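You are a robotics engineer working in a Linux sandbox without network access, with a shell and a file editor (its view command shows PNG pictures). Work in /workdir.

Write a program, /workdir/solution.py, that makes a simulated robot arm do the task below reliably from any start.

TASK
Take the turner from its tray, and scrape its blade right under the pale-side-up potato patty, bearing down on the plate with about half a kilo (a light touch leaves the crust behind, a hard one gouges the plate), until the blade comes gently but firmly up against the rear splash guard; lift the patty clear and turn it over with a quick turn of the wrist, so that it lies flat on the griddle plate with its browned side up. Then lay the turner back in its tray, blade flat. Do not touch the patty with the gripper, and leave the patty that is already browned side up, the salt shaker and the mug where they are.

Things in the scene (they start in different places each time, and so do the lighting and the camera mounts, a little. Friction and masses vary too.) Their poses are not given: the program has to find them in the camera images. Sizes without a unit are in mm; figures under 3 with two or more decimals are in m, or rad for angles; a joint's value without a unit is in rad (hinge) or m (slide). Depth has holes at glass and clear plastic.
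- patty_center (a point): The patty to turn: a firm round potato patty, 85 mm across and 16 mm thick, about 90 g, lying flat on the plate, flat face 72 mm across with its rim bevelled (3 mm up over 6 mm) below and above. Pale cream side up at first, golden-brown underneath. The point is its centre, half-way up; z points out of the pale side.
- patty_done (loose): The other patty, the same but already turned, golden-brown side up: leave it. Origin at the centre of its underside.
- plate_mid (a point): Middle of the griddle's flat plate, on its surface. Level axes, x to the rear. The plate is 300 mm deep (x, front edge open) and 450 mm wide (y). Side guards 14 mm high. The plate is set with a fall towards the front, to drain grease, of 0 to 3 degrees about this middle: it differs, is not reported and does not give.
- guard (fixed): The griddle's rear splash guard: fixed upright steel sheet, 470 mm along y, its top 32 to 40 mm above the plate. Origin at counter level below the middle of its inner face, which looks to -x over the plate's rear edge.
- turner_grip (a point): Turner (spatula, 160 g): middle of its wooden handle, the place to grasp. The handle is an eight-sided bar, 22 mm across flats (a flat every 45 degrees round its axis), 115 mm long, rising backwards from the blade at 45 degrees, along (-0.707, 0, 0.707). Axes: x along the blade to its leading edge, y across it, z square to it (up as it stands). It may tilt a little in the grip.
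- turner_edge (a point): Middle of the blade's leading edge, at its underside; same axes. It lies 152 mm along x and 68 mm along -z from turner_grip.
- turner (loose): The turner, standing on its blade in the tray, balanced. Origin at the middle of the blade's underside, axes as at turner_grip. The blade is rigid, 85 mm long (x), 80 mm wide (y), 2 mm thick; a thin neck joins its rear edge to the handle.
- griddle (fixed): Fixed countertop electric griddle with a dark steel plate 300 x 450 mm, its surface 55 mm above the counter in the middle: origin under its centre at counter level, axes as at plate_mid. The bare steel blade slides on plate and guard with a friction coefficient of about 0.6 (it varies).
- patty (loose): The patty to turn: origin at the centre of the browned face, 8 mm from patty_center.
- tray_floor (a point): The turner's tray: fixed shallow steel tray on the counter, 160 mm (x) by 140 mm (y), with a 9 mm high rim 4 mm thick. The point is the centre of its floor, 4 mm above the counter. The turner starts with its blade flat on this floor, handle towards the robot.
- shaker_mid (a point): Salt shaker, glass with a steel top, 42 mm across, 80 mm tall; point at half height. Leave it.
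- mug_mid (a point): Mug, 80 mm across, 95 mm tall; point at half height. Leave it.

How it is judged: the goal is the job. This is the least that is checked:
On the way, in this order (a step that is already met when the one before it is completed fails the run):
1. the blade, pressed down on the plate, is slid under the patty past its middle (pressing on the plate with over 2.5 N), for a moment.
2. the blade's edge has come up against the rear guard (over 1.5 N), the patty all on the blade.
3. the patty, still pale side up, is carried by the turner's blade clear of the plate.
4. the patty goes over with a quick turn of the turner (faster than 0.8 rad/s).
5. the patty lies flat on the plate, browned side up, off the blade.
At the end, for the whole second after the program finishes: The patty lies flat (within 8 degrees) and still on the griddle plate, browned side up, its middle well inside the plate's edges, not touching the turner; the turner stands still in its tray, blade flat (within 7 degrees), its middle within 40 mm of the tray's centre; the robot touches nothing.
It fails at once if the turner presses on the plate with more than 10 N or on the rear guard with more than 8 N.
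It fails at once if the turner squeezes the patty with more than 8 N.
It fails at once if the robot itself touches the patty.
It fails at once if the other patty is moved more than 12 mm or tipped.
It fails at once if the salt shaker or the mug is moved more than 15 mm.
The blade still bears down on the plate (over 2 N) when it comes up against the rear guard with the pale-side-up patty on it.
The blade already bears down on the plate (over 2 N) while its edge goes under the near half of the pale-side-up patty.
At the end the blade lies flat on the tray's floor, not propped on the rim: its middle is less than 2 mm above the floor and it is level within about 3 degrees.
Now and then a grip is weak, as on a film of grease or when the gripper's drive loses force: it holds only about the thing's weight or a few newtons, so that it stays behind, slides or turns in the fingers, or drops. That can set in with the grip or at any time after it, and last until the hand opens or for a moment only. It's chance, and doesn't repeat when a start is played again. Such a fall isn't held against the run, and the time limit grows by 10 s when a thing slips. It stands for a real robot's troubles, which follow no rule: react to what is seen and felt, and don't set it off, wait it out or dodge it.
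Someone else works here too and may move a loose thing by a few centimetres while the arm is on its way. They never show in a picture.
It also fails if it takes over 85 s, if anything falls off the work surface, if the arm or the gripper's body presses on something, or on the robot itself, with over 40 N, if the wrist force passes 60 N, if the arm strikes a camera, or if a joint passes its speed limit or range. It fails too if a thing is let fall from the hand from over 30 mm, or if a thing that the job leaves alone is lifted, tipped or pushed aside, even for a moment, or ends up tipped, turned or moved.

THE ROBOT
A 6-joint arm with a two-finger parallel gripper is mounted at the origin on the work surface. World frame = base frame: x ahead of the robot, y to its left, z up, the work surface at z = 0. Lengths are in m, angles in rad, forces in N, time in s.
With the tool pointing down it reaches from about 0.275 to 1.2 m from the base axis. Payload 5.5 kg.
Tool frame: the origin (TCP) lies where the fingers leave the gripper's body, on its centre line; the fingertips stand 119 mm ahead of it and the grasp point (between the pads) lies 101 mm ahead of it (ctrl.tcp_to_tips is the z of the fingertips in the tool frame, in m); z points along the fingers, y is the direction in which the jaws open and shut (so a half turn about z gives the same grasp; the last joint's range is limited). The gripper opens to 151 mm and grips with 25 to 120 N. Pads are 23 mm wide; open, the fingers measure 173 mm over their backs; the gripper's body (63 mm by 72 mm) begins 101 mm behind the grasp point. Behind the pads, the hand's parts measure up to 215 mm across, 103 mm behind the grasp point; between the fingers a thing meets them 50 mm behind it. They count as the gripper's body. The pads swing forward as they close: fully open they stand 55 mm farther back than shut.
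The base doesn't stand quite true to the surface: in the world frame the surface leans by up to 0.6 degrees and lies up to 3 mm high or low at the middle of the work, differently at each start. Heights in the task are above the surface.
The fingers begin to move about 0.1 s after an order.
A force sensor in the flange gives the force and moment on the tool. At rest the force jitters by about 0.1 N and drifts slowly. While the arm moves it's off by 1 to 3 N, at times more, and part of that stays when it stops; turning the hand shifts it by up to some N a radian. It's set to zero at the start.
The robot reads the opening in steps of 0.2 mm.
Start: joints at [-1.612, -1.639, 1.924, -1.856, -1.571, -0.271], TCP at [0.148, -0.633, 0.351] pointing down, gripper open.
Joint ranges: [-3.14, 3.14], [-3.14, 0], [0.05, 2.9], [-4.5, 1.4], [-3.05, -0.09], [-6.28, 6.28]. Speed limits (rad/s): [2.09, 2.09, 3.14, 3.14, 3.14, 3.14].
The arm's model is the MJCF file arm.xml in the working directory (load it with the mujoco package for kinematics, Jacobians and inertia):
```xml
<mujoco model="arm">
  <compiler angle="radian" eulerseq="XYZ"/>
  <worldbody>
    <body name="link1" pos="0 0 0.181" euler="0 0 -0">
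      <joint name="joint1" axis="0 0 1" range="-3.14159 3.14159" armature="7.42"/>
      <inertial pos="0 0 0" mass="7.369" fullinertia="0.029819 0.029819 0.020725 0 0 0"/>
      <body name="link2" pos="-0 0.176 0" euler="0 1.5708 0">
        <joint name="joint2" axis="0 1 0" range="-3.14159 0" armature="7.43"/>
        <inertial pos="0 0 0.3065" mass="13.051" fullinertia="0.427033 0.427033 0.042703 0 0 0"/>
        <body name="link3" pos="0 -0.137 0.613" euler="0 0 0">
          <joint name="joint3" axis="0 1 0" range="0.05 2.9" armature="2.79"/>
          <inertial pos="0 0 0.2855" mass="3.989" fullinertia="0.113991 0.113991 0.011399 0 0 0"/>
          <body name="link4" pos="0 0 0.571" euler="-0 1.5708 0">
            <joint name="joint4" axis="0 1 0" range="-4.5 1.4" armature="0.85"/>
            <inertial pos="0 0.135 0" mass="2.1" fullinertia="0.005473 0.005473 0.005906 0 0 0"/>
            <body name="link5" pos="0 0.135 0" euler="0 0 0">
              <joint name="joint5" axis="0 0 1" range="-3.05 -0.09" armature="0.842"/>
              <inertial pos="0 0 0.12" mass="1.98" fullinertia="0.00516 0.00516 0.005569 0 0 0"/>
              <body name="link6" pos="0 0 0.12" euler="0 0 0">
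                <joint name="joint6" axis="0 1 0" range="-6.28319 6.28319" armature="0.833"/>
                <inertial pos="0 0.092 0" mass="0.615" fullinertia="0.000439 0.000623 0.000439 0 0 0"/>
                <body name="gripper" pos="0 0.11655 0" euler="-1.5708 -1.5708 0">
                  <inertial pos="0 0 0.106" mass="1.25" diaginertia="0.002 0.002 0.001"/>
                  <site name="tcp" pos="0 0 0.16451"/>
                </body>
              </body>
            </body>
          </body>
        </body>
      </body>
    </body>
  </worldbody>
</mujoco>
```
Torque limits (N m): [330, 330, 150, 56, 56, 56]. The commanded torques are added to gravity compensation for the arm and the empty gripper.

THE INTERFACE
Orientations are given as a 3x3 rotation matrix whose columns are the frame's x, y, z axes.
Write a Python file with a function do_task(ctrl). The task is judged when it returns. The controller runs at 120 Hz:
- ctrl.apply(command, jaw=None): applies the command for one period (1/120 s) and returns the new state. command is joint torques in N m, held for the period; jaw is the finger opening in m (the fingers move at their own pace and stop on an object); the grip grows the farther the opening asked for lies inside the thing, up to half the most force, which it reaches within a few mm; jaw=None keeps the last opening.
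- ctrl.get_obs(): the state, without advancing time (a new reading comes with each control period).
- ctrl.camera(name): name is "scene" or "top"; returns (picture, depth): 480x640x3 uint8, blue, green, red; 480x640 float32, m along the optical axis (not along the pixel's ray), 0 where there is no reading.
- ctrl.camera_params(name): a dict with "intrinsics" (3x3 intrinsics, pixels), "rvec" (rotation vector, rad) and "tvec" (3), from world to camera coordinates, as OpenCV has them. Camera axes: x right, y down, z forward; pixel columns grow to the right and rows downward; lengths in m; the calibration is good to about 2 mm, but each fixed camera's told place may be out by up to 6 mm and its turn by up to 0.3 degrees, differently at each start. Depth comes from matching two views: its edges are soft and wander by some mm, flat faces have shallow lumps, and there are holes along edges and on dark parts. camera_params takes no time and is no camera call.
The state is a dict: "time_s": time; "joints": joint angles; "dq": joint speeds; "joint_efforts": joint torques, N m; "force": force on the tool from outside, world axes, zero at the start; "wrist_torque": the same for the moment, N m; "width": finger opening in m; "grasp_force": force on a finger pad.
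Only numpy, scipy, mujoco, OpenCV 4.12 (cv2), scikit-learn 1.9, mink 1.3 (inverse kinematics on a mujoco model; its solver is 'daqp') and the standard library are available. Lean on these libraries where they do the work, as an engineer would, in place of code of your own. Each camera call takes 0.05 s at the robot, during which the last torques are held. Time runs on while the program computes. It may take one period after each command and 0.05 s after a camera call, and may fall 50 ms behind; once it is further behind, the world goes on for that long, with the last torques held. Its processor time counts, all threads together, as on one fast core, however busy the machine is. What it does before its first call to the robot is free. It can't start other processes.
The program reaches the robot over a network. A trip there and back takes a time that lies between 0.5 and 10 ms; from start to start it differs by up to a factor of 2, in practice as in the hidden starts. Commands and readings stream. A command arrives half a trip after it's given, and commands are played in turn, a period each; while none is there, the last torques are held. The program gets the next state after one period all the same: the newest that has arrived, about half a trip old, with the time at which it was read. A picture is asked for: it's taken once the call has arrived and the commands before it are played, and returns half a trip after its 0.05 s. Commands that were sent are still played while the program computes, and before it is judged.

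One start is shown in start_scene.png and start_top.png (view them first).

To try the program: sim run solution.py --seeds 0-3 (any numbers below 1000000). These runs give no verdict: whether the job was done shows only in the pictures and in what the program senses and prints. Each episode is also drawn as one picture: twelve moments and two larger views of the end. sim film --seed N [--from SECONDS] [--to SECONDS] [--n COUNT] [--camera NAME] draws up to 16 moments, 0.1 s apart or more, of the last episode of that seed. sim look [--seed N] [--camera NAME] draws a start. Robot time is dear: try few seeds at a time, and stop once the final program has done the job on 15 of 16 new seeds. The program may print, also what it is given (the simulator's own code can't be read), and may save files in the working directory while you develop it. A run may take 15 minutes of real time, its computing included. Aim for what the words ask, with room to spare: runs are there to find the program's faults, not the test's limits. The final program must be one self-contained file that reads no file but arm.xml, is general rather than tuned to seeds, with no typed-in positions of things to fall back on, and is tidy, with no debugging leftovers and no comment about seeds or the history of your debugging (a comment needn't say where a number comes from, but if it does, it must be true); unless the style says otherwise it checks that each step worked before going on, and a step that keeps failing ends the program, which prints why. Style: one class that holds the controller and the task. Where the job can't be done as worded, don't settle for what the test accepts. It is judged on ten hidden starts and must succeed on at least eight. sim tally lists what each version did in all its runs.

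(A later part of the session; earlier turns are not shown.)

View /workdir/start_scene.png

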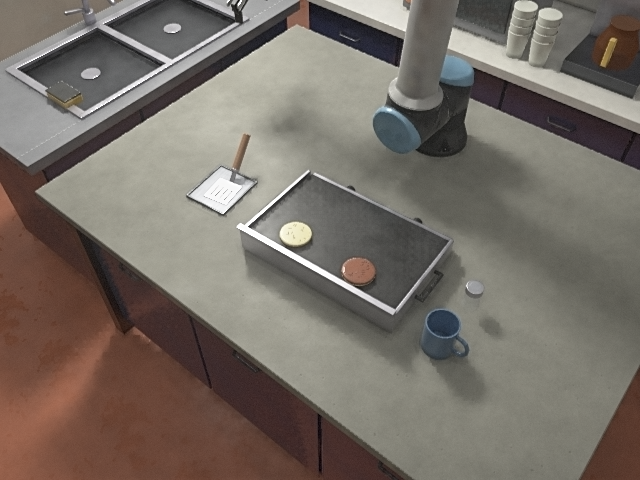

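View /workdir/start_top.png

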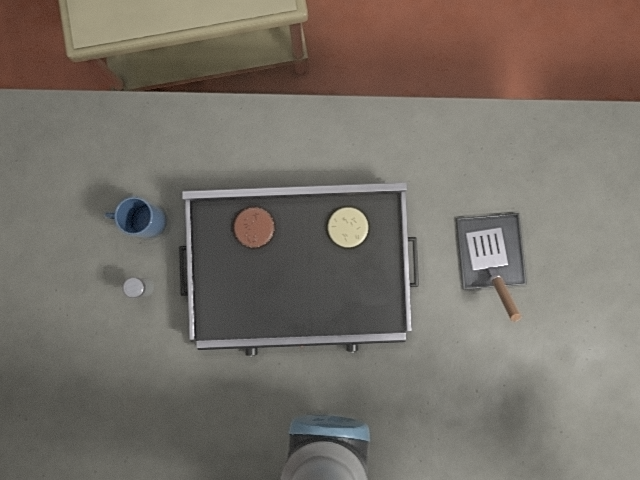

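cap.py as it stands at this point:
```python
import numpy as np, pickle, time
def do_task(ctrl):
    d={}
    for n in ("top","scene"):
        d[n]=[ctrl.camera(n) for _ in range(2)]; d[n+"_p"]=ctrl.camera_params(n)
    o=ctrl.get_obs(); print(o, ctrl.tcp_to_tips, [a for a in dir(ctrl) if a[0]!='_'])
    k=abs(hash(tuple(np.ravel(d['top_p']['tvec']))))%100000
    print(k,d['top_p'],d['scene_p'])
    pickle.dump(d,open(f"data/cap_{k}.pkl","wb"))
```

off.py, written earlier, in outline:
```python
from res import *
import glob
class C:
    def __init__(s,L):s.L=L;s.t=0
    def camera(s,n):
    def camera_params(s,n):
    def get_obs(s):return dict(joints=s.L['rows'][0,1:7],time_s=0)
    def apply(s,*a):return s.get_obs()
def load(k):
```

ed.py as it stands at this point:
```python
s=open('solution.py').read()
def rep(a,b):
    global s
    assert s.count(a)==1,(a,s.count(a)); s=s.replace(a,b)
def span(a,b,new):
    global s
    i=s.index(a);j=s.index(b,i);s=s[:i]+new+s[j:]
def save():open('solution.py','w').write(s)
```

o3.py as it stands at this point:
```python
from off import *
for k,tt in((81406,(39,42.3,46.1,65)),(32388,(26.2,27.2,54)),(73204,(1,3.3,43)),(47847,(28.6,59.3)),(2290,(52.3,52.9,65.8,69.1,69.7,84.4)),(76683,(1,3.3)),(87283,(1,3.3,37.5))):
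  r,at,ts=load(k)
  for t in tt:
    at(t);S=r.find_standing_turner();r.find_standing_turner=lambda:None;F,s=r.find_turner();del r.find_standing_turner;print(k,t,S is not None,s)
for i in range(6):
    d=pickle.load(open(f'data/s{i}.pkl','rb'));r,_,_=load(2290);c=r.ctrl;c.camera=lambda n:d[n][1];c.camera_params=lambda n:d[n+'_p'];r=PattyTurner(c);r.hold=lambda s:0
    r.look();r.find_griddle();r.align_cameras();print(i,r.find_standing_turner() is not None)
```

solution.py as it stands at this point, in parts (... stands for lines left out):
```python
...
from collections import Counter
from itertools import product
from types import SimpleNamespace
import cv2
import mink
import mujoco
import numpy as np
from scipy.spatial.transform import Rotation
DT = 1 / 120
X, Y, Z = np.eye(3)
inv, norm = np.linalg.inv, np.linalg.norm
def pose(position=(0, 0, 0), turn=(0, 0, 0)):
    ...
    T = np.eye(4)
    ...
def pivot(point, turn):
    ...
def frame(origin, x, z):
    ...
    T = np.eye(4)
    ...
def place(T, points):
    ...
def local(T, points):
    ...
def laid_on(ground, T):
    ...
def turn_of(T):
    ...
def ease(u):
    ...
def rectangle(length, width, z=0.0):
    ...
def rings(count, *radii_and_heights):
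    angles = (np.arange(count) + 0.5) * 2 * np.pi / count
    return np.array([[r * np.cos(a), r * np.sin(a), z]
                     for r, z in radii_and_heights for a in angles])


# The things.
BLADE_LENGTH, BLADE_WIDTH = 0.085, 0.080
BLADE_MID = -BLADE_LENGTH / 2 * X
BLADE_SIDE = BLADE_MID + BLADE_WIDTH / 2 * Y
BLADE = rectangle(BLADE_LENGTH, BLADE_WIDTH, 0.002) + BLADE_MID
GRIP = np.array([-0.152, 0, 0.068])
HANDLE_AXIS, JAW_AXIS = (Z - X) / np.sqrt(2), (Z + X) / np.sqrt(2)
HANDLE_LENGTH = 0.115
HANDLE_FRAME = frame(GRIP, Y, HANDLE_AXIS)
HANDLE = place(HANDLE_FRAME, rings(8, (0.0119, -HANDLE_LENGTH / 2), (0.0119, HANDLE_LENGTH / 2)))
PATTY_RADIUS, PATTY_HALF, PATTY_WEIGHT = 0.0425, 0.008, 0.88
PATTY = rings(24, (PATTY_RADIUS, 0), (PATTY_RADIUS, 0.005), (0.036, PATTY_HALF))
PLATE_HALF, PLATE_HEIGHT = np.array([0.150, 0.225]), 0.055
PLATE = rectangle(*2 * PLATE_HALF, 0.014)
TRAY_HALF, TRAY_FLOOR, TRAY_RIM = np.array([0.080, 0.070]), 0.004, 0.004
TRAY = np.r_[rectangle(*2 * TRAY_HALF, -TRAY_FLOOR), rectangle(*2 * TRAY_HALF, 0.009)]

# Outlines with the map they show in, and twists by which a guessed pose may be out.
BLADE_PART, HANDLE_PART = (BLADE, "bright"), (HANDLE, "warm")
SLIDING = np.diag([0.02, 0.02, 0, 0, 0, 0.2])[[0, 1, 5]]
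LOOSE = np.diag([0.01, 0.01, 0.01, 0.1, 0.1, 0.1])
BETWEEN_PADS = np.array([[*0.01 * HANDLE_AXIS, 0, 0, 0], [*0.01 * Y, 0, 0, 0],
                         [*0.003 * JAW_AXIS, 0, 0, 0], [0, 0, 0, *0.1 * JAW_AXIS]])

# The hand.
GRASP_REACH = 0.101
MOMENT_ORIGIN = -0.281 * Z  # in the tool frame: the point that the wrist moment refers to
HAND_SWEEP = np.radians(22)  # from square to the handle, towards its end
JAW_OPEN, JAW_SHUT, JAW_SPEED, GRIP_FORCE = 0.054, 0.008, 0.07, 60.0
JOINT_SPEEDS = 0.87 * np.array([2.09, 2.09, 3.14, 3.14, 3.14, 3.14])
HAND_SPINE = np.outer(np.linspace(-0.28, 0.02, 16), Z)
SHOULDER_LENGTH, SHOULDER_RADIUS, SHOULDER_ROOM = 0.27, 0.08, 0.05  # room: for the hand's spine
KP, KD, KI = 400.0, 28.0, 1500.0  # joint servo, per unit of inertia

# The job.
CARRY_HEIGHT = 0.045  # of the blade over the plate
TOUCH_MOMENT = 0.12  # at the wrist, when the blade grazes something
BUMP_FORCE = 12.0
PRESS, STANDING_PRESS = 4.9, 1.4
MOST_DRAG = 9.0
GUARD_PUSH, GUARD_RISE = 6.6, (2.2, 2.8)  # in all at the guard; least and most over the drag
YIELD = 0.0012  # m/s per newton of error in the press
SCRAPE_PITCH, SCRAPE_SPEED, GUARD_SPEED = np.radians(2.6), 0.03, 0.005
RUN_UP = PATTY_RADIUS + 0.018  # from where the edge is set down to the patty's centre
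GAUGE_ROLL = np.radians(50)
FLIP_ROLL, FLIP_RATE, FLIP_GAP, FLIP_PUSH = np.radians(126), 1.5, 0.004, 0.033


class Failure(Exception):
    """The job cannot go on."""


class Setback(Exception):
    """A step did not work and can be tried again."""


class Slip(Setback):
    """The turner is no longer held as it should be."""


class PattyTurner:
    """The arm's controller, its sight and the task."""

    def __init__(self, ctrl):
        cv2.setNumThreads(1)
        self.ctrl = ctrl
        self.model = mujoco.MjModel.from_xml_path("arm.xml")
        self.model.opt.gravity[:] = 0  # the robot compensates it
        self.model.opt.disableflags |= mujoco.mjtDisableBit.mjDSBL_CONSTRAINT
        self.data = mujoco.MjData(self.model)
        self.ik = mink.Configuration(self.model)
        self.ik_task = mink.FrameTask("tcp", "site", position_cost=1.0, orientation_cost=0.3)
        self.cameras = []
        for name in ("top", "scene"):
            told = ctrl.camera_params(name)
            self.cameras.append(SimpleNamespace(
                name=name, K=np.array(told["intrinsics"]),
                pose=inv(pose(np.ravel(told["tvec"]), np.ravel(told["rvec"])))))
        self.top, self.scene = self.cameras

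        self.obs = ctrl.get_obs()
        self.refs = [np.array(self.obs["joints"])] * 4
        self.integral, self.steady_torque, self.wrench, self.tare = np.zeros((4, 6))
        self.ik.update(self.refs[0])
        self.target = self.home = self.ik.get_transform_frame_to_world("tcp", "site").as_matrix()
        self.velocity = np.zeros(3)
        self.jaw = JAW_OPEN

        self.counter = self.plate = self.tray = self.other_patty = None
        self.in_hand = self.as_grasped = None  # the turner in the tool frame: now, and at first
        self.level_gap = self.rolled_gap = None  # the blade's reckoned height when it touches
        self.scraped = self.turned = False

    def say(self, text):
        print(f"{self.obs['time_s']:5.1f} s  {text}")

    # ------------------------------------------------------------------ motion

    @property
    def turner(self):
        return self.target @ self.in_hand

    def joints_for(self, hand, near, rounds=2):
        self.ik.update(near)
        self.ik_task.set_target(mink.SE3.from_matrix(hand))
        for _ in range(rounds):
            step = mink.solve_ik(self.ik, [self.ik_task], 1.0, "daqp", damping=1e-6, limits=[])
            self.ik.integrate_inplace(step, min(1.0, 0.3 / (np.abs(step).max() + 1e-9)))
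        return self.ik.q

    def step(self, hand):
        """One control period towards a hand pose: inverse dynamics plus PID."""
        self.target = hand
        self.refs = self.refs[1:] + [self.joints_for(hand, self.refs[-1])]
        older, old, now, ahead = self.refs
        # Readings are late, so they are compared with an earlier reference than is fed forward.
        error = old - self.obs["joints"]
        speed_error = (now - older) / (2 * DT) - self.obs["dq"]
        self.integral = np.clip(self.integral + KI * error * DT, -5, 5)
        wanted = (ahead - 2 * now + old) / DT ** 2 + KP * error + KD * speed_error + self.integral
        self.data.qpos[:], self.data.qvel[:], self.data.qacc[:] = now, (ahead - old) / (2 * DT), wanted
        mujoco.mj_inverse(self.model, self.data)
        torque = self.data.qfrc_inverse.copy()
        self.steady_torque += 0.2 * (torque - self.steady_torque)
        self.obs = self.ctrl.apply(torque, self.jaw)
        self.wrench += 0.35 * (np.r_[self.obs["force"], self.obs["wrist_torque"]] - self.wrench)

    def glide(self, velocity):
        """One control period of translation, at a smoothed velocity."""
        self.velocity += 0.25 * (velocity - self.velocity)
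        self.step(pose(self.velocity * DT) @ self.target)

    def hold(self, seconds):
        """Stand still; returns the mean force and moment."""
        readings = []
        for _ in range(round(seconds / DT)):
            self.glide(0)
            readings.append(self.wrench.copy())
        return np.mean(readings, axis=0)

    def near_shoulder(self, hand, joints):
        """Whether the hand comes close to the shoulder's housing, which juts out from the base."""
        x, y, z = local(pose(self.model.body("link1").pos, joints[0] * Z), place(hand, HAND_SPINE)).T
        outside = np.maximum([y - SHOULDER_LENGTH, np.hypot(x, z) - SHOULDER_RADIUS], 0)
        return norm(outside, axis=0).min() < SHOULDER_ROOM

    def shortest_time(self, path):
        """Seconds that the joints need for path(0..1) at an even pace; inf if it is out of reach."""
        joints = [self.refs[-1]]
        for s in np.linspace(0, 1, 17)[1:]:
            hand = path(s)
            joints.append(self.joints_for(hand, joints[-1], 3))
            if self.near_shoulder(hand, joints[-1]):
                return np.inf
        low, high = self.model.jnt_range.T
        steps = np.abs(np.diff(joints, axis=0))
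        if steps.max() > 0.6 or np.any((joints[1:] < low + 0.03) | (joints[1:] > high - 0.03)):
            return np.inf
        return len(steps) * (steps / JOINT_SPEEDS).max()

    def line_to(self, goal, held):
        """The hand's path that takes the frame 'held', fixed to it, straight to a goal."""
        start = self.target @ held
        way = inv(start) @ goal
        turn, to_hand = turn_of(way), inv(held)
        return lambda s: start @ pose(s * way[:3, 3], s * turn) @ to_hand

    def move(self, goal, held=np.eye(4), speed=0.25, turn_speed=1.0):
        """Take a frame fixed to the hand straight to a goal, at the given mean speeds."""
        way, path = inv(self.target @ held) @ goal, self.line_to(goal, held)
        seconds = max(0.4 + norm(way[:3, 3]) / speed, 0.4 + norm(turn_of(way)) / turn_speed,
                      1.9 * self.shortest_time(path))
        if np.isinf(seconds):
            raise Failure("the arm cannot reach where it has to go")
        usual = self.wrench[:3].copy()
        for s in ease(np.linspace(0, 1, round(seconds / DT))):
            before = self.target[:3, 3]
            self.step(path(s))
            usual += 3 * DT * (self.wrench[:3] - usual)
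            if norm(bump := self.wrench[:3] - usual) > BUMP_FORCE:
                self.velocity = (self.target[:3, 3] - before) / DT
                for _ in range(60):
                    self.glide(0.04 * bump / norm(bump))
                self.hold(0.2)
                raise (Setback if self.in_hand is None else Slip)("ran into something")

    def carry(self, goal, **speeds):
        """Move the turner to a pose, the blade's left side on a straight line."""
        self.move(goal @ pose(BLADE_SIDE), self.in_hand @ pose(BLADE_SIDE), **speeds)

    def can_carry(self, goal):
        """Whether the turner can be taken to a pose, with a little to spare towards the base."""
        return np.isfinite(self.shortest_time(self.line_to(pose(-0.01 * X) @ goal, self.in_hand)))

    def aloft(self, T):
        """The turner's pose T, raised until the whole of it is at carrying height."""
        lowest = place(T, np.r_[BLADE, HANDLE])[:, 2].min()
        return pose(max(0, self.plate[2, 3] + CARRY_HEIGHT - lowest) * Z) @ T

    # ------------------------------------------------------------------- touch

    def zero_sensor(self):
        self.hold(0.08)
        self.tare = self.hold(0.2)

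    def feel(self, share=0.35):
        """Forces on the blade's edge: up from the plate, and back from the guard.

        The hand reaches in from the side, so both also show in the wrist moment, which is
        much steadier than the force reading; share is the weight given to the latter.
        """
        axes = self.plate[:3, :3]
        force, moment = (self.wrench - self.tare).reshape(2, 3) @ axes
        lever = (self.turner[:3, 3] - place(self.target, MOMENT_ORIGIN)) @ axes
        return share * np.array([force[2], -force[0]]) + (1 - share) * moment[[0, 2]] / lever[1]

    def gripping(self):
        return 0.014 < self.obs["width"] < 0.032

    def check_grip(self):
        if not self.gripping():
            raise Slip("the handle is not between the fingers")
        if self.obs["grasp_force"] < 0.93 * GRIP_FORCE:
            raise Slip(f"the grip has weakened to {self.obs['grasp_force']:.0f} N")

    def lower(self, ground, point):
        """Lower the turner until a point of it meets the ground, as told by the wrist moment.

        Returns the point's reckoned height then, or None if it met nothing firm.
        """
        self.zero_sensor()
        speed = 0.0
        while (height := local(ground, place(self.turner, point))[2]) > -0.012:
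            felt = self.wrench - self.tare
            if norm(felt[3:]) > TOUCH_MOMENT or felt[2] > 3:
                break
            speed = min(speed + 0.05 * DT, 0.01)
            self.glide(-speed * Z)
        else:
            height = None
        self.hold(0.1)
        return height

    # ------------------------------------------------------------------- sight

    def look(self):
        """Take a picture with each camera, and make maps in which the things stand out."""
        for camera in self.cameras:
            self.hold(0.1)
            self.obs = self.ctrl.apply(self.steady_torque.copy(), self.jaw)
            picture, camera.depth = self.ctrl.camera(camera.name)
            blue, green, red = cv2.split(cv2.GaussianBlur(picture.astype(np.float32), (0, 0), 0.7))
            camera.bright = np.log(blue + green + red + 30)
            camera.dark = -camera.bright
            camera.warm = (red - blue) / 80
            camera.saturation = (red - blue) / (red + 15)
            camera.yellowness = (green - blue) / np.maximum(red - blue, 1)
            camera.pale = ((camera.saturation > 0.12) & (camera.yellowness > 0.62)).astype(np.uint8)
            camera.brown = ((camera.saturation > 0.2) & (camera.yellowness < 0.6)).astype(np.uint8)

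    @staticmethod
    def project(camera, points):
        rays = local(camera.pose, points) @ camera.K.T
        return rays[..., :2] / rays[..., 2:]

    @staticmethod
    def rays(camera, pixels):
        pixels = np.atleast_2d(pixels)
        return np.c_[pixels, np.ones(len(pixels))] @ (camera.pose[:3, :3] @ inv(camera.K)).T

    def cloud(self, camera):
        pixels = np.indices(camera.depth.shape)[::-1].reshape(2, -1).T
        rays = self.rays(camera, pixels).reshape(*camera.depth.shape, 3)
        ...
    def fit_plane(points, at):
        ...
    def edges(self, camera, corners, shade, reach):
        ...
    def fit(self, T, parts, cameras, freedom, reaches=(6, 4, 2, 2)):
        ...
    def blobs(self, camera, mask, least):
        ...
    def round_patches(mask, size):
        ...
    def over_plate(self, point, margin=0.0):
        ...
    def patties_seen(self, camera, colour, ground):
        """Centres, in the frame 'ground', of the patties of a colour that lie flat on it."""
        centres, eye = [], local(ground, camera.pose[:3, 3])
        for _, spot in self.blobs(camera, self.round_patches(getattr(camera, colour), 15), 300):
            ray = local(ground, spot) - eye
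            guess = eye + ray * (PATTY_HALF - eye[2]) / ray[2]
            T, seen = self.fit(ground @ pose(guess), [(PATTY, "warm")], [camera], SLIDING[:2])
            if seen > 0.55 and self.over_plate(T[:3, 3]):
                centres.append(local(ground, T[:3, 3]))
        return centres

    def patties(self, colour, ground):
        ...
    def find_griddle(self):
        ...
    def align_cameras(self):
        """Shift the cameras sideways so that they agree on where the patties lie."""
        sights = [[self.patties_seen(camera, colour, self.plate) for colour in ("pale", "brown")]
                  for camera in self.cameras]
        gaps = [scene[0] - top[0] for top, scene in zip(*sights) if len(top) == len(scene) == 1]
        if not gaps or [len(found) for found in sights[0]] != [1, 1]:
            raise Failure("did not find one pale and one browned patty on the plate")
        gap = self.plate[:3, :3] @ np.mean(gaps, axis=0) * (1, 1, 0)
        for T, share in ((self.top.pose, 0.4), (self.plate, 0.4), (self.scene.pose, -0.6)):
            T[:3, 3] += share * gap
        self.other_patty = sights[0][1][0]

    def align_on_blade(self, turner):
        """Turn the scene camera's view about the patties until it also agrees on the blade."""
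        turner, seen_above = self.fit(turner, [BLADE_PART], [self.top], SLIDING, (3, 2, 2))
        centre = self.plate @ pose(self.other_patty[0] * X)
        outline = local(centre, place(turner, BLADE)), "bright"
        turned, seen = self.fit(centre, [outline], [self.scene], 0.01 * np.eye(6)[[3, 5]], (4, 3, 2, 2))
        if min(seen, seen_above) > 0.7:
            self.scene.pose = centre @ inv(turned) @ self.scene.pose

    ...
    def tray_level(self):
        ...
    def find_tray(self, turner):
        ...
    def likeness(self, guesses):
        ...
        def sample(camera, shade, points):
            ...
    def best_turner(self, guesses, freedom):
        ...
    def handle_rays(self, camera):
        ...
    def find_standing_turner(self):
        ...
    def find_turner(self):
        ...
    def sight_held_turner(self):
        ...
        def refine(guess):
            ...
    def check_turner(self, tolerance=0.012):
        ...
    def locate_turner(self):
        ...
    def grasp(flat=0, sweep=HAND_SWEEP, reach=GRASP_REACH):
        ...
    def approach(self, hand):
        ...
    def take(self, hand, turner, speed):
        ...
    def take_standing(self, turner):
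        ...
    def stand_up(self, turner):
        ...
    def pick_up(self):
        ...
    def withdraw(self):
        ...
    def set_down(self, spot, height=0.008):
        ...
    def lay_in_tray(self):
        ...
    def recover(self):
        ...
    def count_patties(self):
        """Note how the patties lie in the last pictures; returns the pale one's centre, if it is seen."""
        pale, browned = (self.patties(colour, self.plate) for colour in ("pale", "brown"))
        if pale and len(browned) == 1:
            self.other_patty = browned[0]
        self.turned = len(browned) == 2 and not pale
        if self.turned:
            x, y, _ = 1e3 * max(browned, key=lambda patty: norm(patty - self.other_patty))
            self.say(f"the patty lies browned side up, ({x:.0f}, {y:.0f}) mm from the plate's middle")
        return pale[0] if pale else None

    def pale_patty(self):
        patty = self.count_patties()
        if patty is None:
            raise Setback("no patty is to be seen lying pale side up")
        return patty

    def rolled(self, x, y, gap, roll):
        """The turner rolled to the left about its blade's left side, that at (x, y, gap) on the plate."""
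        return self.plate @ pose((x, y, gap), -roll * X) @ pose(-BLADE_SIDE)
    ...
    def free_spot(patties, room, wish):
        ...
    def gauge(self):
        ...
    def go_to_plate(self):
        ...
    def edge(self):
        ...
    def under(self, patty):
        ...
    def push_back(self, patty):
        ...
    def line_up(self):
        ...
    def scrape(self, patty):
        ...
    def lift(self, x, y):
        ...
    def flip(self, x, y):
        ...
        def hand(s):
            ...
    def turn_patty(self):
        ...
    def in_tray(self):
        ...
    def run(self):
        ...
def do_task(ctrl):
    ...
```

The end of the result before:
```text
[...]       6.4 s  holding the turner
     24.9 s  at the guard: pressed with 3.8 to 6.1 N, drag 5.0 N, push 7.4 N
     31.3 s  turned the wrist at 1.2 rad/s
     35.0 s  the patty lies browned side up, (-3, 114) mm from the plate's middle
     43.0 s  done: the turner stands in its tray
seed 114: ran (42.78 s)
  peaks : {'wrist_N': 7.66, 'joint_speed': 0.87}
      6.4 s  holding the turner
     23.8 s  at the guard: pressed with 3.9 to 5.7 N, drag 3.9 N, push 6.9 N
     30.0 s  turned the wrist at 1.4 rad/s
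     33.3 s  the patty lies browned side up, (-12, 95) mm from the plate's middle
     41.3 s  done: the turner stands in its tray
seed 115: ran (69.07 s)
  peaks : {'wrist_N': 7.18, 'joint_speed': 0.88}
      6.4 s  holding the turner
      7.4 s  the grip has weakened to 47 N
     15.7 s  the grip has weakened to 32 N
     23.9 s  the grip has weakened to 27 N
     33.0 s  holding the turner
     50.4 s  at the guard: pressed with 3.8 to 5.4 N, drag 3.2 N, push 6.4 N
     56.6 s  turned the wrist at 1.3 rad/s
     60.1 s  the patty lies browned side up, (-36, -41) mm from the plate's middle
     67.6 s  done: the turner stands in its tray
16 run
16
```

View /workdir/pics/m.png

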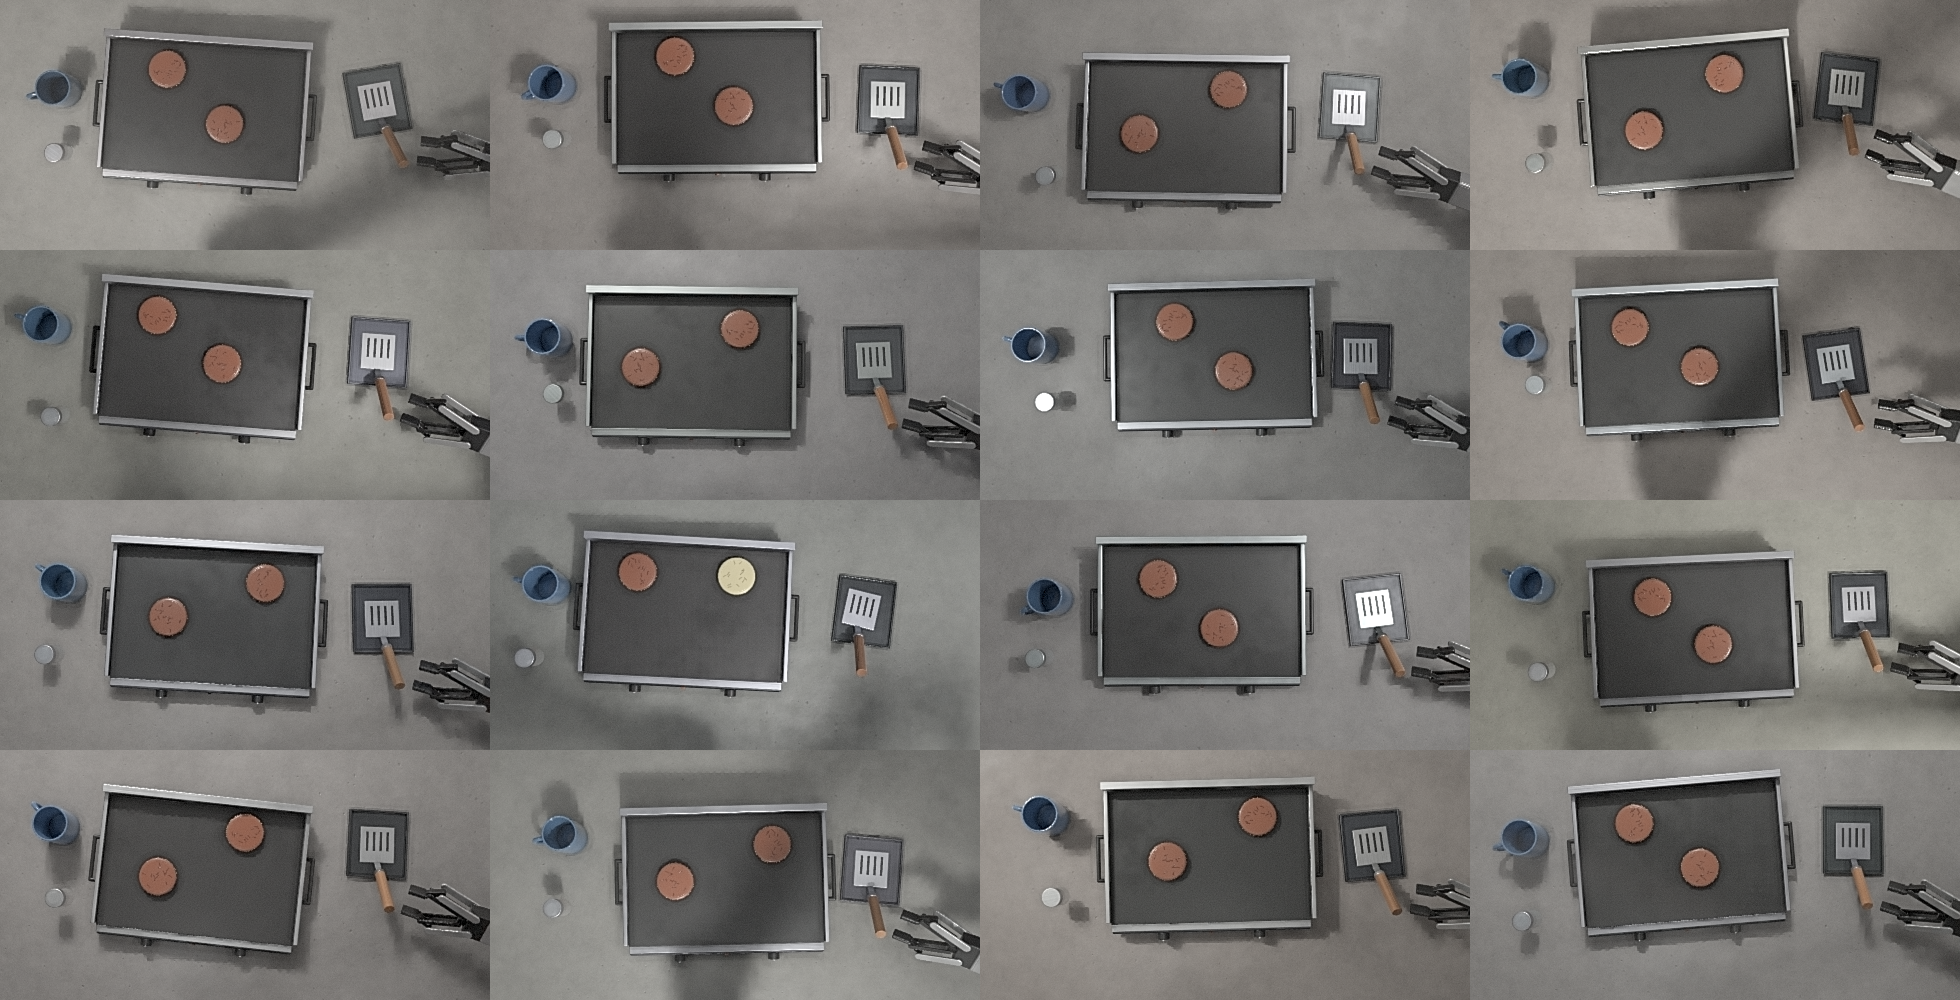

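```bash
cd /workdir; cp solution.py v_15of16.py; sim run cap.py --seeds 109 >/dev/null; mv data/cap_*.pkl data/s109.pkl; cat > o6.py <<'E'
from off import *
d=pickle.load(open(f'data/s109.pkl','rb'));r,_,_=load(2290);c=r.ctrl;c.camera=lambda n:d[n][0];c.camera_params=lambda n:d[n+'_p'];r=PattyTurner(c);r.hold=lambda s:0
r.look();r.find_griddle();print(r.plate);f=r.fit
def g(*a):x=f(*a);print('  fit',local(r.plate,a[0][:3,3])*1e3,local(r.plate,x[0][:3,3])*1e3,x[1]);return x
r.fit=g;o=[]
for c in r.cameras:
    for col in('pale','brown'):print(c.name,col,r.patties_seen(c,col,r.plate))
    o.append(np.hstack([d[c.name][0][0],cv2.merge([c.pale*0,c.pale*255,c.brown*255]),cv2.applyColorMap(np.clip(c.saturation*600,0,255).astype('u1'),cv2.COLORMAP_TURBO)]))
cv2.imwrite('pics/m.png',np.vstack(o))
E
python o6.py
```

View /workdir/pics/m.png

```text
[[ 1.    0.03 -0.01  0.57]
 [-0.03  1.    0.01  0.06]
 [ 0.01 -0.01  1.    0.06]
 [ 0.    0.    0.    1.  ]]
  fit [  85.08 -108.15    8.  ] [  84.74 -108.6     8.  ] 1.0
top pale [array([ 0.08, -0.11,  0.01])]
  fit [ 83.06 117.1    8.  ] [ 81.98 115.3    8.  ] 1.0
top brown [array([0.08, 0.12, 0.01])]
scene pale []
scene brown []
```

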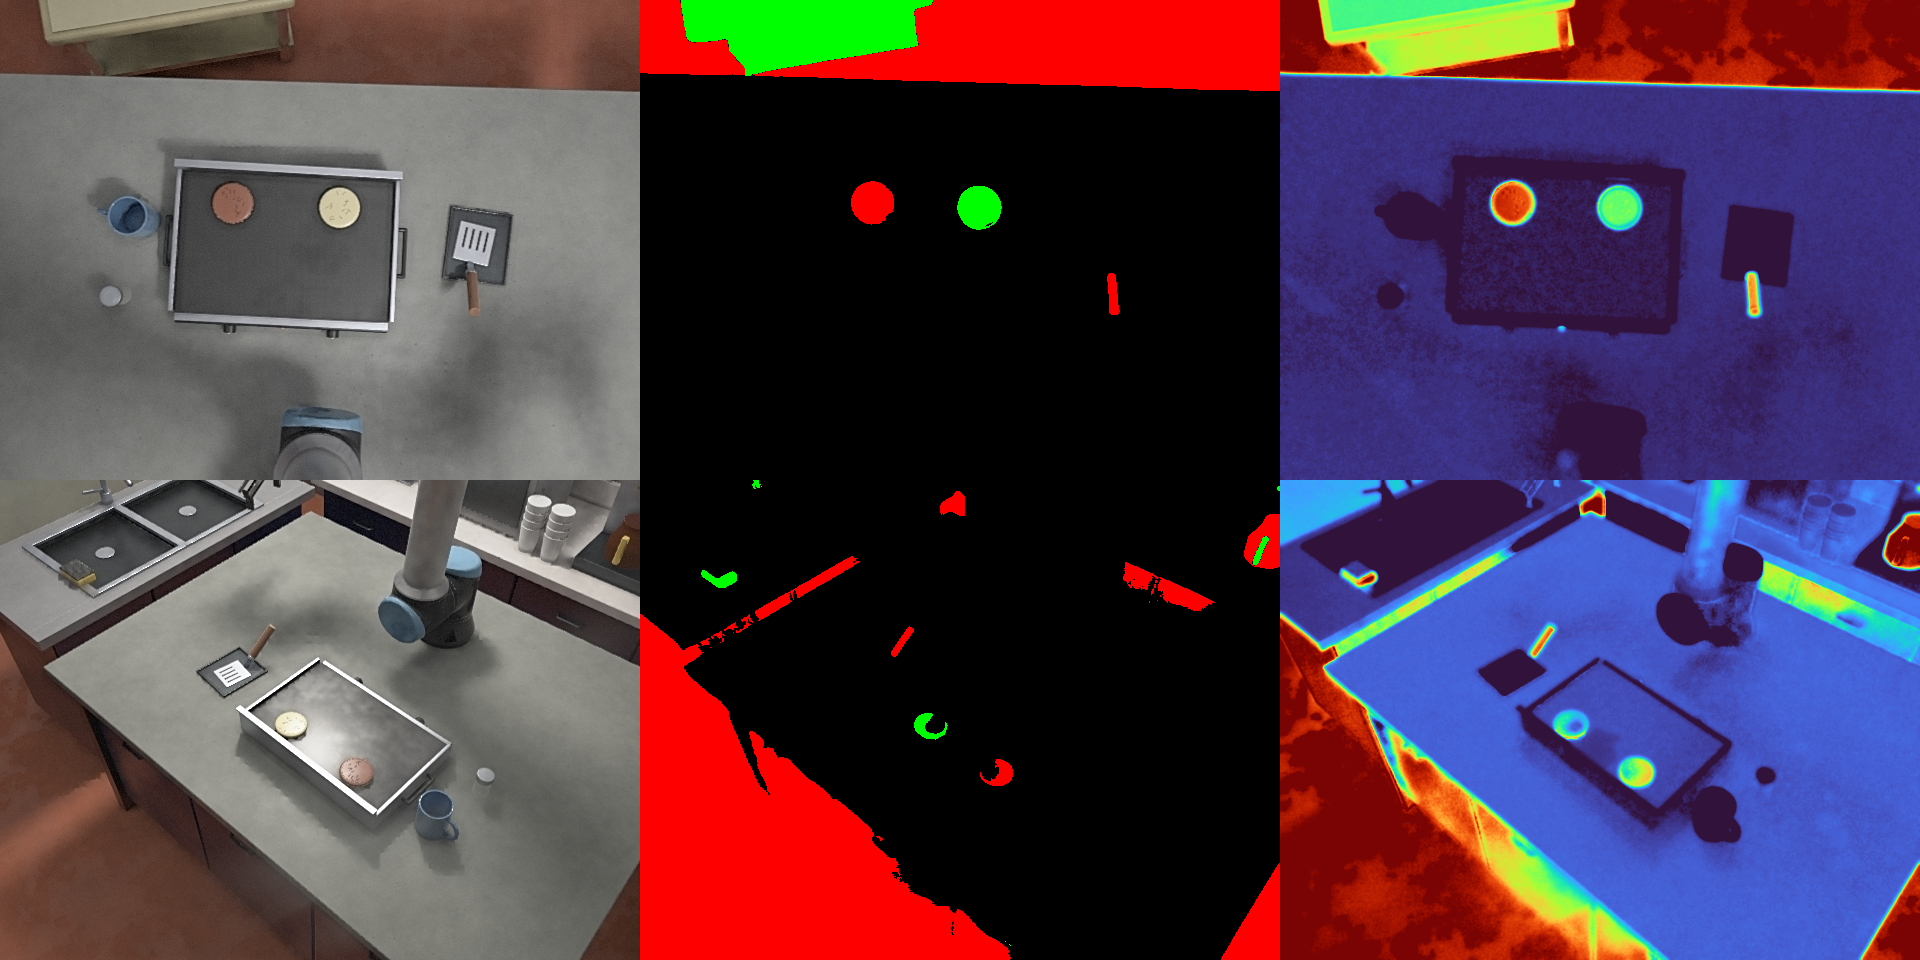

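```bash
cd /workdir; python - <<'E'
from ed import *
span("            camera.yellowness =","\n    @staticmethod\n    def project",'''            yellowness = (green - blue) / np.maximum(red - blue, 1)
            # Glare adds white: it lowers the saturation, but leaves the excess of red over blue.
            tint = np.maximum(camera.saturation, (red - blue) / 190)
            camera.pale = ((tint > 0.12) & (yellowness > 0.62)).astype(np.uint8)
            camera.brown = ((tint > 0.19) & (yellowness < 0.6)).astype(np.uint8)
''')
span("        sights = [[self.patties_seen","    def align_on_blade",'''        pale, browned = (self.patties(colour, self.plate) for colour in ("pale", "brown"))
        if len(pale) != 1 or len(browned) != 1:
            raise Failure("did not find one pale and one browned patty on the plate")
        gaps, weights = [], []
        for centre in pale + browned:
            (top, top_seen), (scene, scene_seen) = (
                self.fit(self.plate @ pose(centre), [PATTY_PART], [camera], SLIDING[:2], (10, 7, 4, 2, 2))
                for camera in self.cameras)
            gaps.append((scene - top)[:3, 3] * (1, 1, 0))
            weights.append(top_seen * scene_seen)
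        if max(weights) < 0.3:
            raise Failure("the two cameras do not both show a patty")
        gap = np.average(gaps, axis=0, weights=np.square(weights))
        for T, share in ((self.top.pose, 0.4), (self.plate, 0.4), (self.scene.pose, -0.6)):
            T[:3, 3] += share * gap
        self.other_patty = browned[0]

''')
rep('BLADE_PART, HANDLE_PART = (BLADE, "bright"), (HANDLE, "warm")','BLADE_PART, HANDLE_PART, PATTY_PART = (BLADE, "bright"), (HANDLE, "warm"), (PATTY, "warm")')
rep('[(PATTY, "warm")]','[PATTY_PART]')
save()
E
cat > o7.py <<'E'
from off import *
for i in(0,1,2,3,4,5,109):
    d=pickle.load(open(f'data/s{i}.pkl','rb'));r,_,_=load(2290);c=r.ctrl;c.camera=lambda n:d[n][1];c.camera_params=lambda n:d[n+'_p'];r=PattyTurner(c);r.hold=lambda s:0
    r.look();r.find_griddle();a=r.top.pose.copy();r.align_cameras();print(i,(r.top.pose-a)[:2,3]*2500,[len(r.patties_seen(c,k,r.plate)) for c in r.cameras for k in('pale','brown')],r.find_standing_turner() is not None)
E
python o7.py; echo 'FAULT={}' > f.py; cat solution.py e3.py f.py log.py > t.py; sim run t.py --seeds 109
```

```text
0 [-16.17  -2.21] [1, 1, 1, 1] True
1 [ 4.44 -8.36] [1, 1, 1, 1] True
2 [-5.33  8.82] [1, 1, 1, 1] True
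3 [2.45 3.29] [1, 1, 1, 1] True
4 [-1.86 -0.64] [1, 1, 1, 1] True
5 [ 3.1  -2.42] [1, 1, 1, 1] True
109 [ 0.03 15.57] [1, 1, 0, 1] True
seed 109: ran (42.01 s)
  peaks (forces smoothed over 0.04 s; joint_speed as a share of its limit): {'wrist_N': 7.63, 'joint_speed': 0.88}
  printed:
    log 76617 None
      0.6 s     turner None True
      1.0 s     turner (array([2.4, 6. , 0. ]), array([ 0. ,  0. , -5.5])) True
      3.2 s     turner (array([2.4, 6.1, 0. ]), array([-0. , -0. , -5.5])) True
      6.3 s     sight True [0.2 1.1 0. ] -1.9 seen 1.00
      6.3 s  holding the turner
      9.4 s     sight True [-0.4  2.2 -0.6] -1.1 seen 1.00
     12.4 s     touch 2.2
     13.9 s     sight True [-0.3  2.1 -0.8] -1.1 seen 1.00
     14.9 s     sight True [-0.3  2.2 -0.5] -1.3 seen 1.00
     16.6 s     touch 0.4
     16.9 s     scrape [ 0.085 -0.109  0.008] other [0.082 0.115 0.008]
     23.6 s  at the guard: pressed with 3.9 to 5.8 N, drag 4.2 N, push 7.0 N
     24.6 s     stop [ 147.5 -108.5    0.5]
     26.7 s     sight True [-0.9  2.  -0.8] -0.7 seen 0.73
     29.6 s  turned the wrist at 1.3 rad/s
     32.9 s  the patty lies browned side up, (-13, -41) mm from the plate's middle
     33.2 s     sight True [-0.6  7.  -0.7] 1.0 seen 1.00
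     35.5 s     sight True [-0.3  6.6  0.3] 1.2 seen 1.00
     36.4 s     sight True [-0.2  5.9 -0.3] 0.4 seen 1.00
     38.3 s     touch 0.0
     40.5 s     turner (array([-0.5, -0.7,  0. ]), array([0. , 0. , 1.3])) True
     40.5 s  done: the turner stands in its tray
     40.5 s     end [array([0.082, 0.115, 0.008]), array([-0.013, -0.041,  0.008])]
seed 109 drawn, picture: /workdir/pics/film_61_109.png
1 run
```

```bash
cd /workdir; awk 'length>120' solution.py; grep -n -i -E "seed|dbg|debug" solution.py; sim run solution.py --seeds 200-215 > fin.txt; grep -v -E "printed|drawn|holding" fin.txt | sed 's/(forces smoothed.*limit)//'; python - <<'E'
import re,cv2,numpy as np
f=re.findall(r'picture: (\S+)',open('fin.txt').read());im=[cv2.imread(x)[675+120:675+370,70:560] for x in f]
cv2.imwrite('pics/m.png',np.vstack([np.hstack(im[i:i+4]) for i in range(0,len(im)//4*4,4)]));print(len(f))
E
```

View /workdir/pics/m.png

```text
seed 200: ran (43.5 s, 0.06 s of it while the program computed)
  peaks : {'wrist_N': 7.65, 'joint_speed': 0.88}
     24.2 s  at the guard: pressed with 3.9 to 5.6 N, drag 4.8 N, push 7.3 N
     30.7 s  turned the wrist at 1.2 rad/s
     34.4 s  the patty lies browned side up, (-40, -46) mm from the plate's middle
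     42.0 s  done: the turner stands in its tray
seed 201: ran (43.28 s, 0.07 s of it while the program computed)
  peaks : {'wrist_N': 7.58, 'joint_speed': 0.88}
     24.2 s  at the guard: pressed with 3.8 to 5.8 N, drag 4.0 N, push 6.8 N
     30.3 s  turned the wrist at 1.5 rad/s
     33.5 s  the patty lies browned side up, (15, 108) mm from the plate's middle
     41.8 s  done: the turner stands in its tray
seed 202: ran (42.65 s, 0.08 s of it while the program computed)
  peaks : {'wrist_N': 7.82, 'joint_speed': 0.88}
     24.1 s  at the guard: pressed with 3.9 to 5.9 N, drag 4.7 N, push 7.2 N
     30.2 s  turned the wrist at 1.3 rad/s
     33.6 s  the patty lies browned side up, (-20, -47) mm from the plate's middle
     41.1 s  done: the turner stands in its tray
seed 203: ran (43.38 s, 0.06 s of it while the program computed)
  peaks : {'wrist_N': 7.43, 'joint_speed': 0.87}
     24.2 s  at the guard: pressed with 3.9 to 5.8 N, drag 4.2 N, push 6.7 N
     30.6 s  turned the wrist at 1.4 rad/s
     34.0 s  the patty lies browned side up, (-28, 97) mm from the plate's middle
     41.9 s  done: the turner stands in its tray
seed 204: ran (43.89 s, 0.07 s of it while the program computed)
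  peaks : {'wrist_N': 7.47, 'joint_speed': 0.87}
     24.0 s  at the guard: pressed with 3.9 to 5.8 N, drag 4.9 N, push 7.2 N
     30.4 s  turned the wrist at 1.3 rad/s
     33.9 s  the patty lies browned side up, (-17, 104) mm from the plate's middle
     42.4 s  done: the turner stands in its tray
seed 205: ran (44.29 s, 0.07 s of it while the program computed)
  peaks : {'wrist_N': 7.86, 'joint_speed': 0.87}
     24.7 s  at the guard: pressed with 4.0 to 6.1 N, drag 4.8 N, push 7.2 N
     31.1 s  turned the wrist at 1.3 rad/s
     34.6 s  the patty lies browned side up, (-36, 98) mm from the plate's middle
     42.8 s  done: the turner stands in its tray
seed 206: ran (43.69 s, 0.07 s of it while the program computed)
  peaks : {'wrist_N': 7.71, 'joint_speed': 0.88}
     24.3 s  at the guard: pressed with 4.0 to 5.6 N, drag 3.7 N, push 6.7 N
     30.7 s  turned the wrist at 1.4 rad/s
     34.0 s  the patty lies browned side up, (-13, 97) mm from the plate's middle
     42.2 s  done: the turner stands in its tray
seed 207: ran (44.37 s, 0.1 s of it while the program computed)
  peaks : {'wrist_N': 7.89, 'joint_speed': 0.88}
     24.4 s  at the guard: pressed with 3.9 to 6.1 N, drag 5.3 N, push 7.8 N
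     30.9 s  turned the wrist at 1.2 rad/s
     34.7 s  the patty lies browned side up, (-22, 105) mm from the plate's middle
     42.9 s  done: the turner stands in its tray
seed 208: ran (51.11 s, 0.07 s of it while the program computed)
  peaks : {'wrist_N': 7.74, 'joint_speed': 0.87}
      5.5 s  the grip has weakened to 9 N
     32.7 s  at the guard: pressed with 3.9 to 6.0 N, drag 4.7 N, push 7.2 N
     38.9 s  turned the wrist at 1.3 rad/s
     42.2 s  the patty lies browned side up, (-37, -44) mm from the plate's middle
     49.6 s  done: the turner stands in its tray
seed 209: ran (43.67 s, 0.07 s of it while the program computed)
  peaks : {'wrist_N': 7.63, 'joint_speed': 0.88}
     24.0 s  at the guard: pressed with 3.8 to 5.5 N, drag 4.6 N, push 7.2 N
     30.4 s  turned the wrist at 1.2 rad/s
     34.3 s  the patty lies browned side up, (-37, -43) mm from the plate's middle
     42.2 s  done: the turner stands in its tray
seed 210: ran (42.61 s, 0.08 s of it while the program computed)
  peaks : {'wrist_N': 7.9, 'joint_speed': 0.87}
     23.9 s  at the guard: pressed with 3.9 to 5.1 N, drag 3.7 N, push 6.9 N
     30.1 s  turned the wrist at 1.3 rad/s
     33.3 s  the patty lies browned side up, (-17, -42) mm from the plate's middle
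     41.1 s  done: the turner stands in its tray
seed 211: ran (44.78 s)
  peaks : {'wrist_N': 7.94, 'joint_speed': 0.87}
     24.5 s  at the guard: pressed with 3.8 to 6.3 N, drag 5.2 N, push 7.5 N
     31.2 s  turned the wrist at 1.2 rad/s
     35.1 s  the patty lies browned side up, (-30, 94) mm from the plate's middle
     43.3 s  done: the turner stands in its tray
seed 212: ran (42.08 s, 0.07 s of it while the program computed)
  peaks : {'wrist_N': 7.76, 'joint_speed': 0.88}
     23.6 s  at the guard: pressed with 3.9 to 5.3 N, drag 3.6 N, push 6.9 N
     29.8 s  turned the wrist at 1.3 rad/s
     33.3 s  the patty lies browned side up, (-29, -42) mm from the plate's middle
     40.6 s  done: the turner stands in its tray
seed 213: ran (43.49 s, 0.07 s of it while the program computed)
  peaks : {'wrist_N': 7.31, 'joint_speed': 0.87}
     24.6 s  at the guard: pressed with 3.9 to 6.1 N, drag 4.9 N, push 7.1 N
     30.7 s  turned the wrist at 1.4 rad/s
     34.0 s  the patty lies browned side up, (-8, 115) mm from the plate's middle
     42.0 s  done: the turner stands in its tray
seed 214: ran (44.58 s, 0.06 s of it while the program computed)
  peaks : {'wrist_N': 7.73, 'joint_speed': 0.87}
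     24.5 s  at the guard: pressed with 3.9 to 5.7 N, drag 3.9 N, push 6.8 N
     31.3 s  turned the wrist at 1.2 rad/s
     35.1 s  the patty lies browned side up, (-25, 101) mm from the plate's middle
     43.1 s  done: the turner stands in its tray
seed 215: ran (42.9 s, 0.06 s of it while the program computed)
  peaks : {'wrist_N': 7.42, 'joint_speed': 0.87}
     24.7 s  at the guard: pressed with 3.9 to 5.8 N, drag 4.5 N, push 6.9 N
     30.7 s  turned the wrist at 1.5 rad/s
     33.7 s  the patty lies browned side up, (-20, -30) mm from the plate's middle
     41.4 s  done: the turner stands in its tray
16 run
16
```

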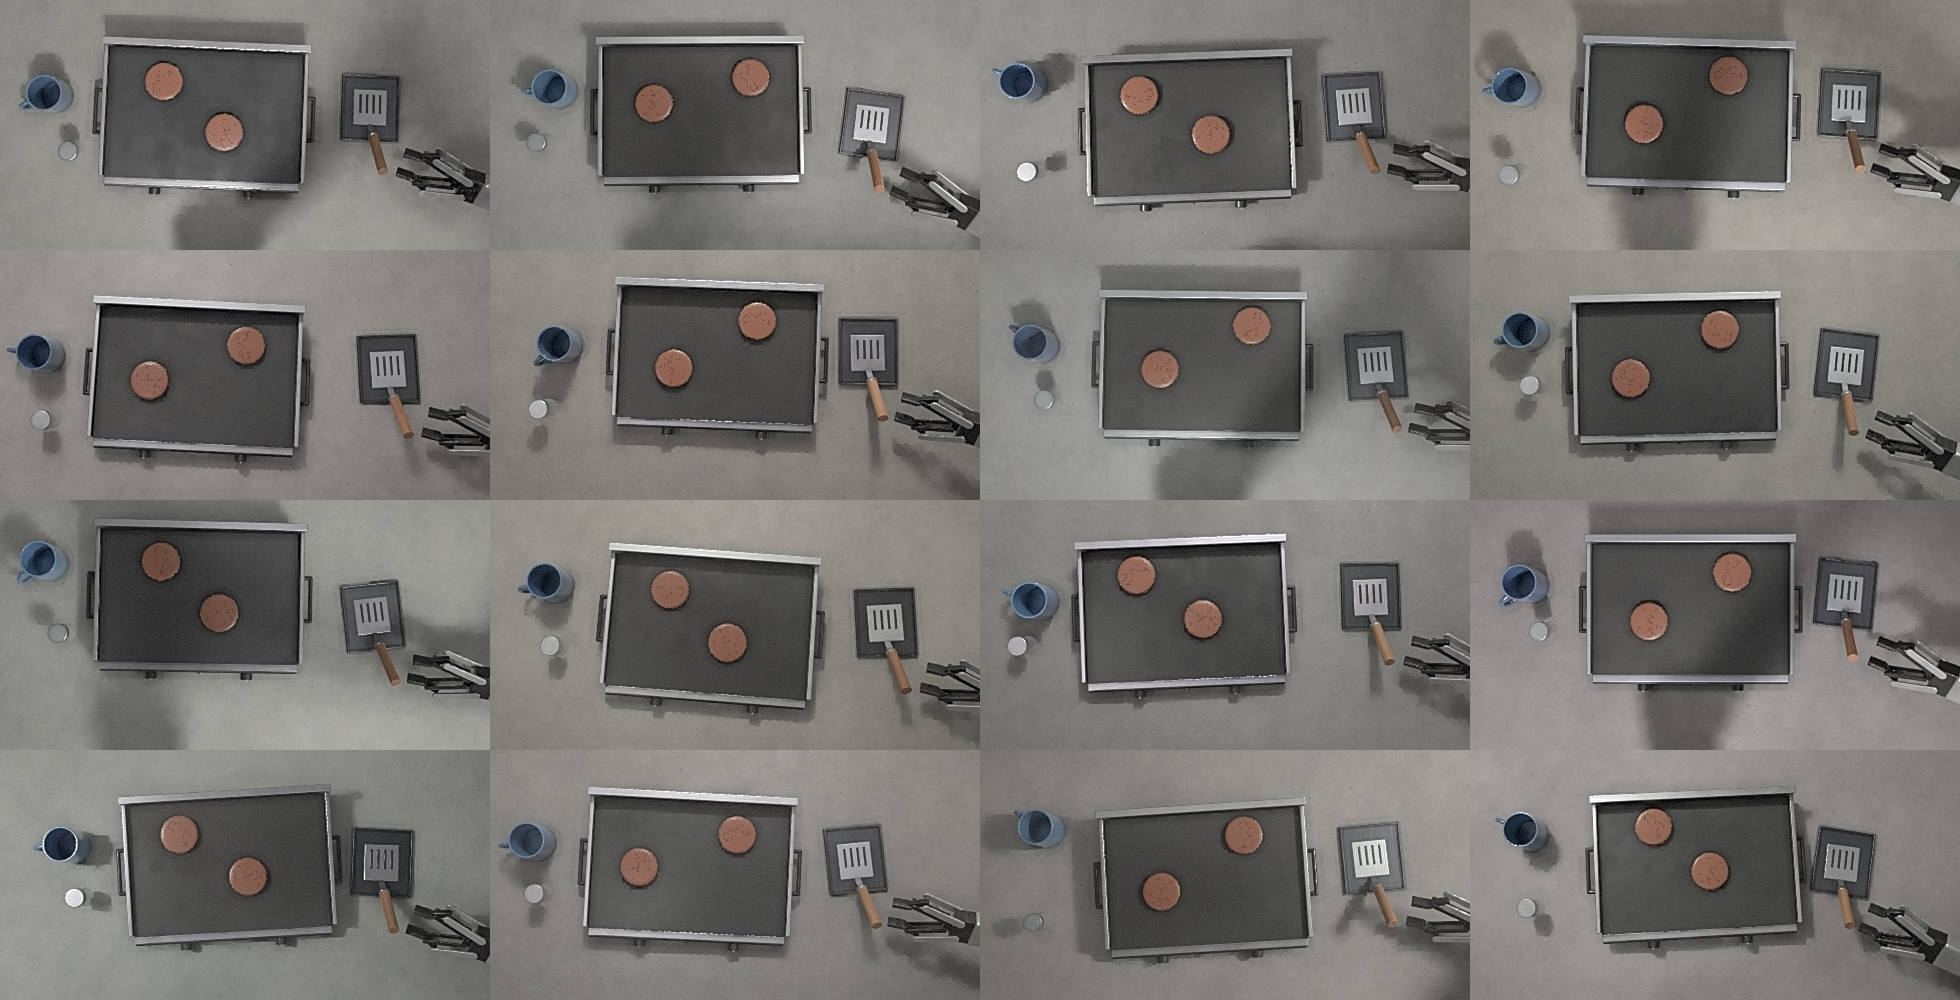

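```bash
cd /workdir; sim tally solution.py; mkdir -p dev; for f in *.py *.txt; do [ $f != solution.py ] && mv $f dev/; done; rm -rf data __pycache__; ls; grep -n "open(\|\.xml" solution.py
```

```text
versions 1-2: 8 runs
version 3, t.py: 1 runs, on seeds 0; peak wrist force 8 N, highest fall 1 mm, largest shift of a thing to be left alone 0 mm
version 4, t.py: 2 runs, on seeds 0-1; peak wrist force 8 N, highest fall 9 mm, largest shift of a thing to be left alone 0 mm
version 5, t.py: 2 runs, on seeds 1-2; peak wrist force 8 N, highest fall 10 mm, largest shift of a thing to be left alone 0 mm
version 6, t.py: 6 runs, on seeds 1,3-7; peak wrist force 8 N, highest fall 14 mm, largest shift of a thing to be left alone 0 mm
version 7, t.py: 8 runs, on seeds 8-15; peak wrist force 8 N, highest fall 13 mm, largest shift of a thing to be left alone 0 mm
version 8, t.py: 6 runs, on seeds 8-13; peak wrist force 61 N, highest fall 50 mm, largest shift of a thing to be left alone 0 mm
version 9, t.py: 5 runs, on seeds 9-13; peak wrist force 8 N, highest fall 23 mm, largest shift of a thing to be left alone 0 mm
version 10, t.py: 3 runs, on seeds 8,11,15; peak wrist force 44 N, highest fall 11 mm, largest shift of a thing to be left alone 0 mm
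version 11, t.py: 3 runs, on seeds 9,13,15; peak wrist force 8 N, highest fall 11 mm, largest shift of a thing to be left alone 0 mm
version 12, solution.py: 16 runs, on seeds 100-115; peak wrist force 8 N, highest fall 13 mm, largest shift of a thing to be left alone 0 mm
version 13, t.py: 1 runs, on seeds 109; peak wrist force 8 N, highest fall 10 mm, largest shift of a thing to be left alone 0 mm
version 14, solution.py as it stands: 16 runs, on seeds 200-215; peak wrist force 8 N, highest fall 12 mm, largest shift of a thing to be left alone 0 mm
arm.xml
dev
pics
solution.py
start_scene.png
start_top.png
145:        self.model = mujoco.MjModel.from_xml_path("arm.xml")
```

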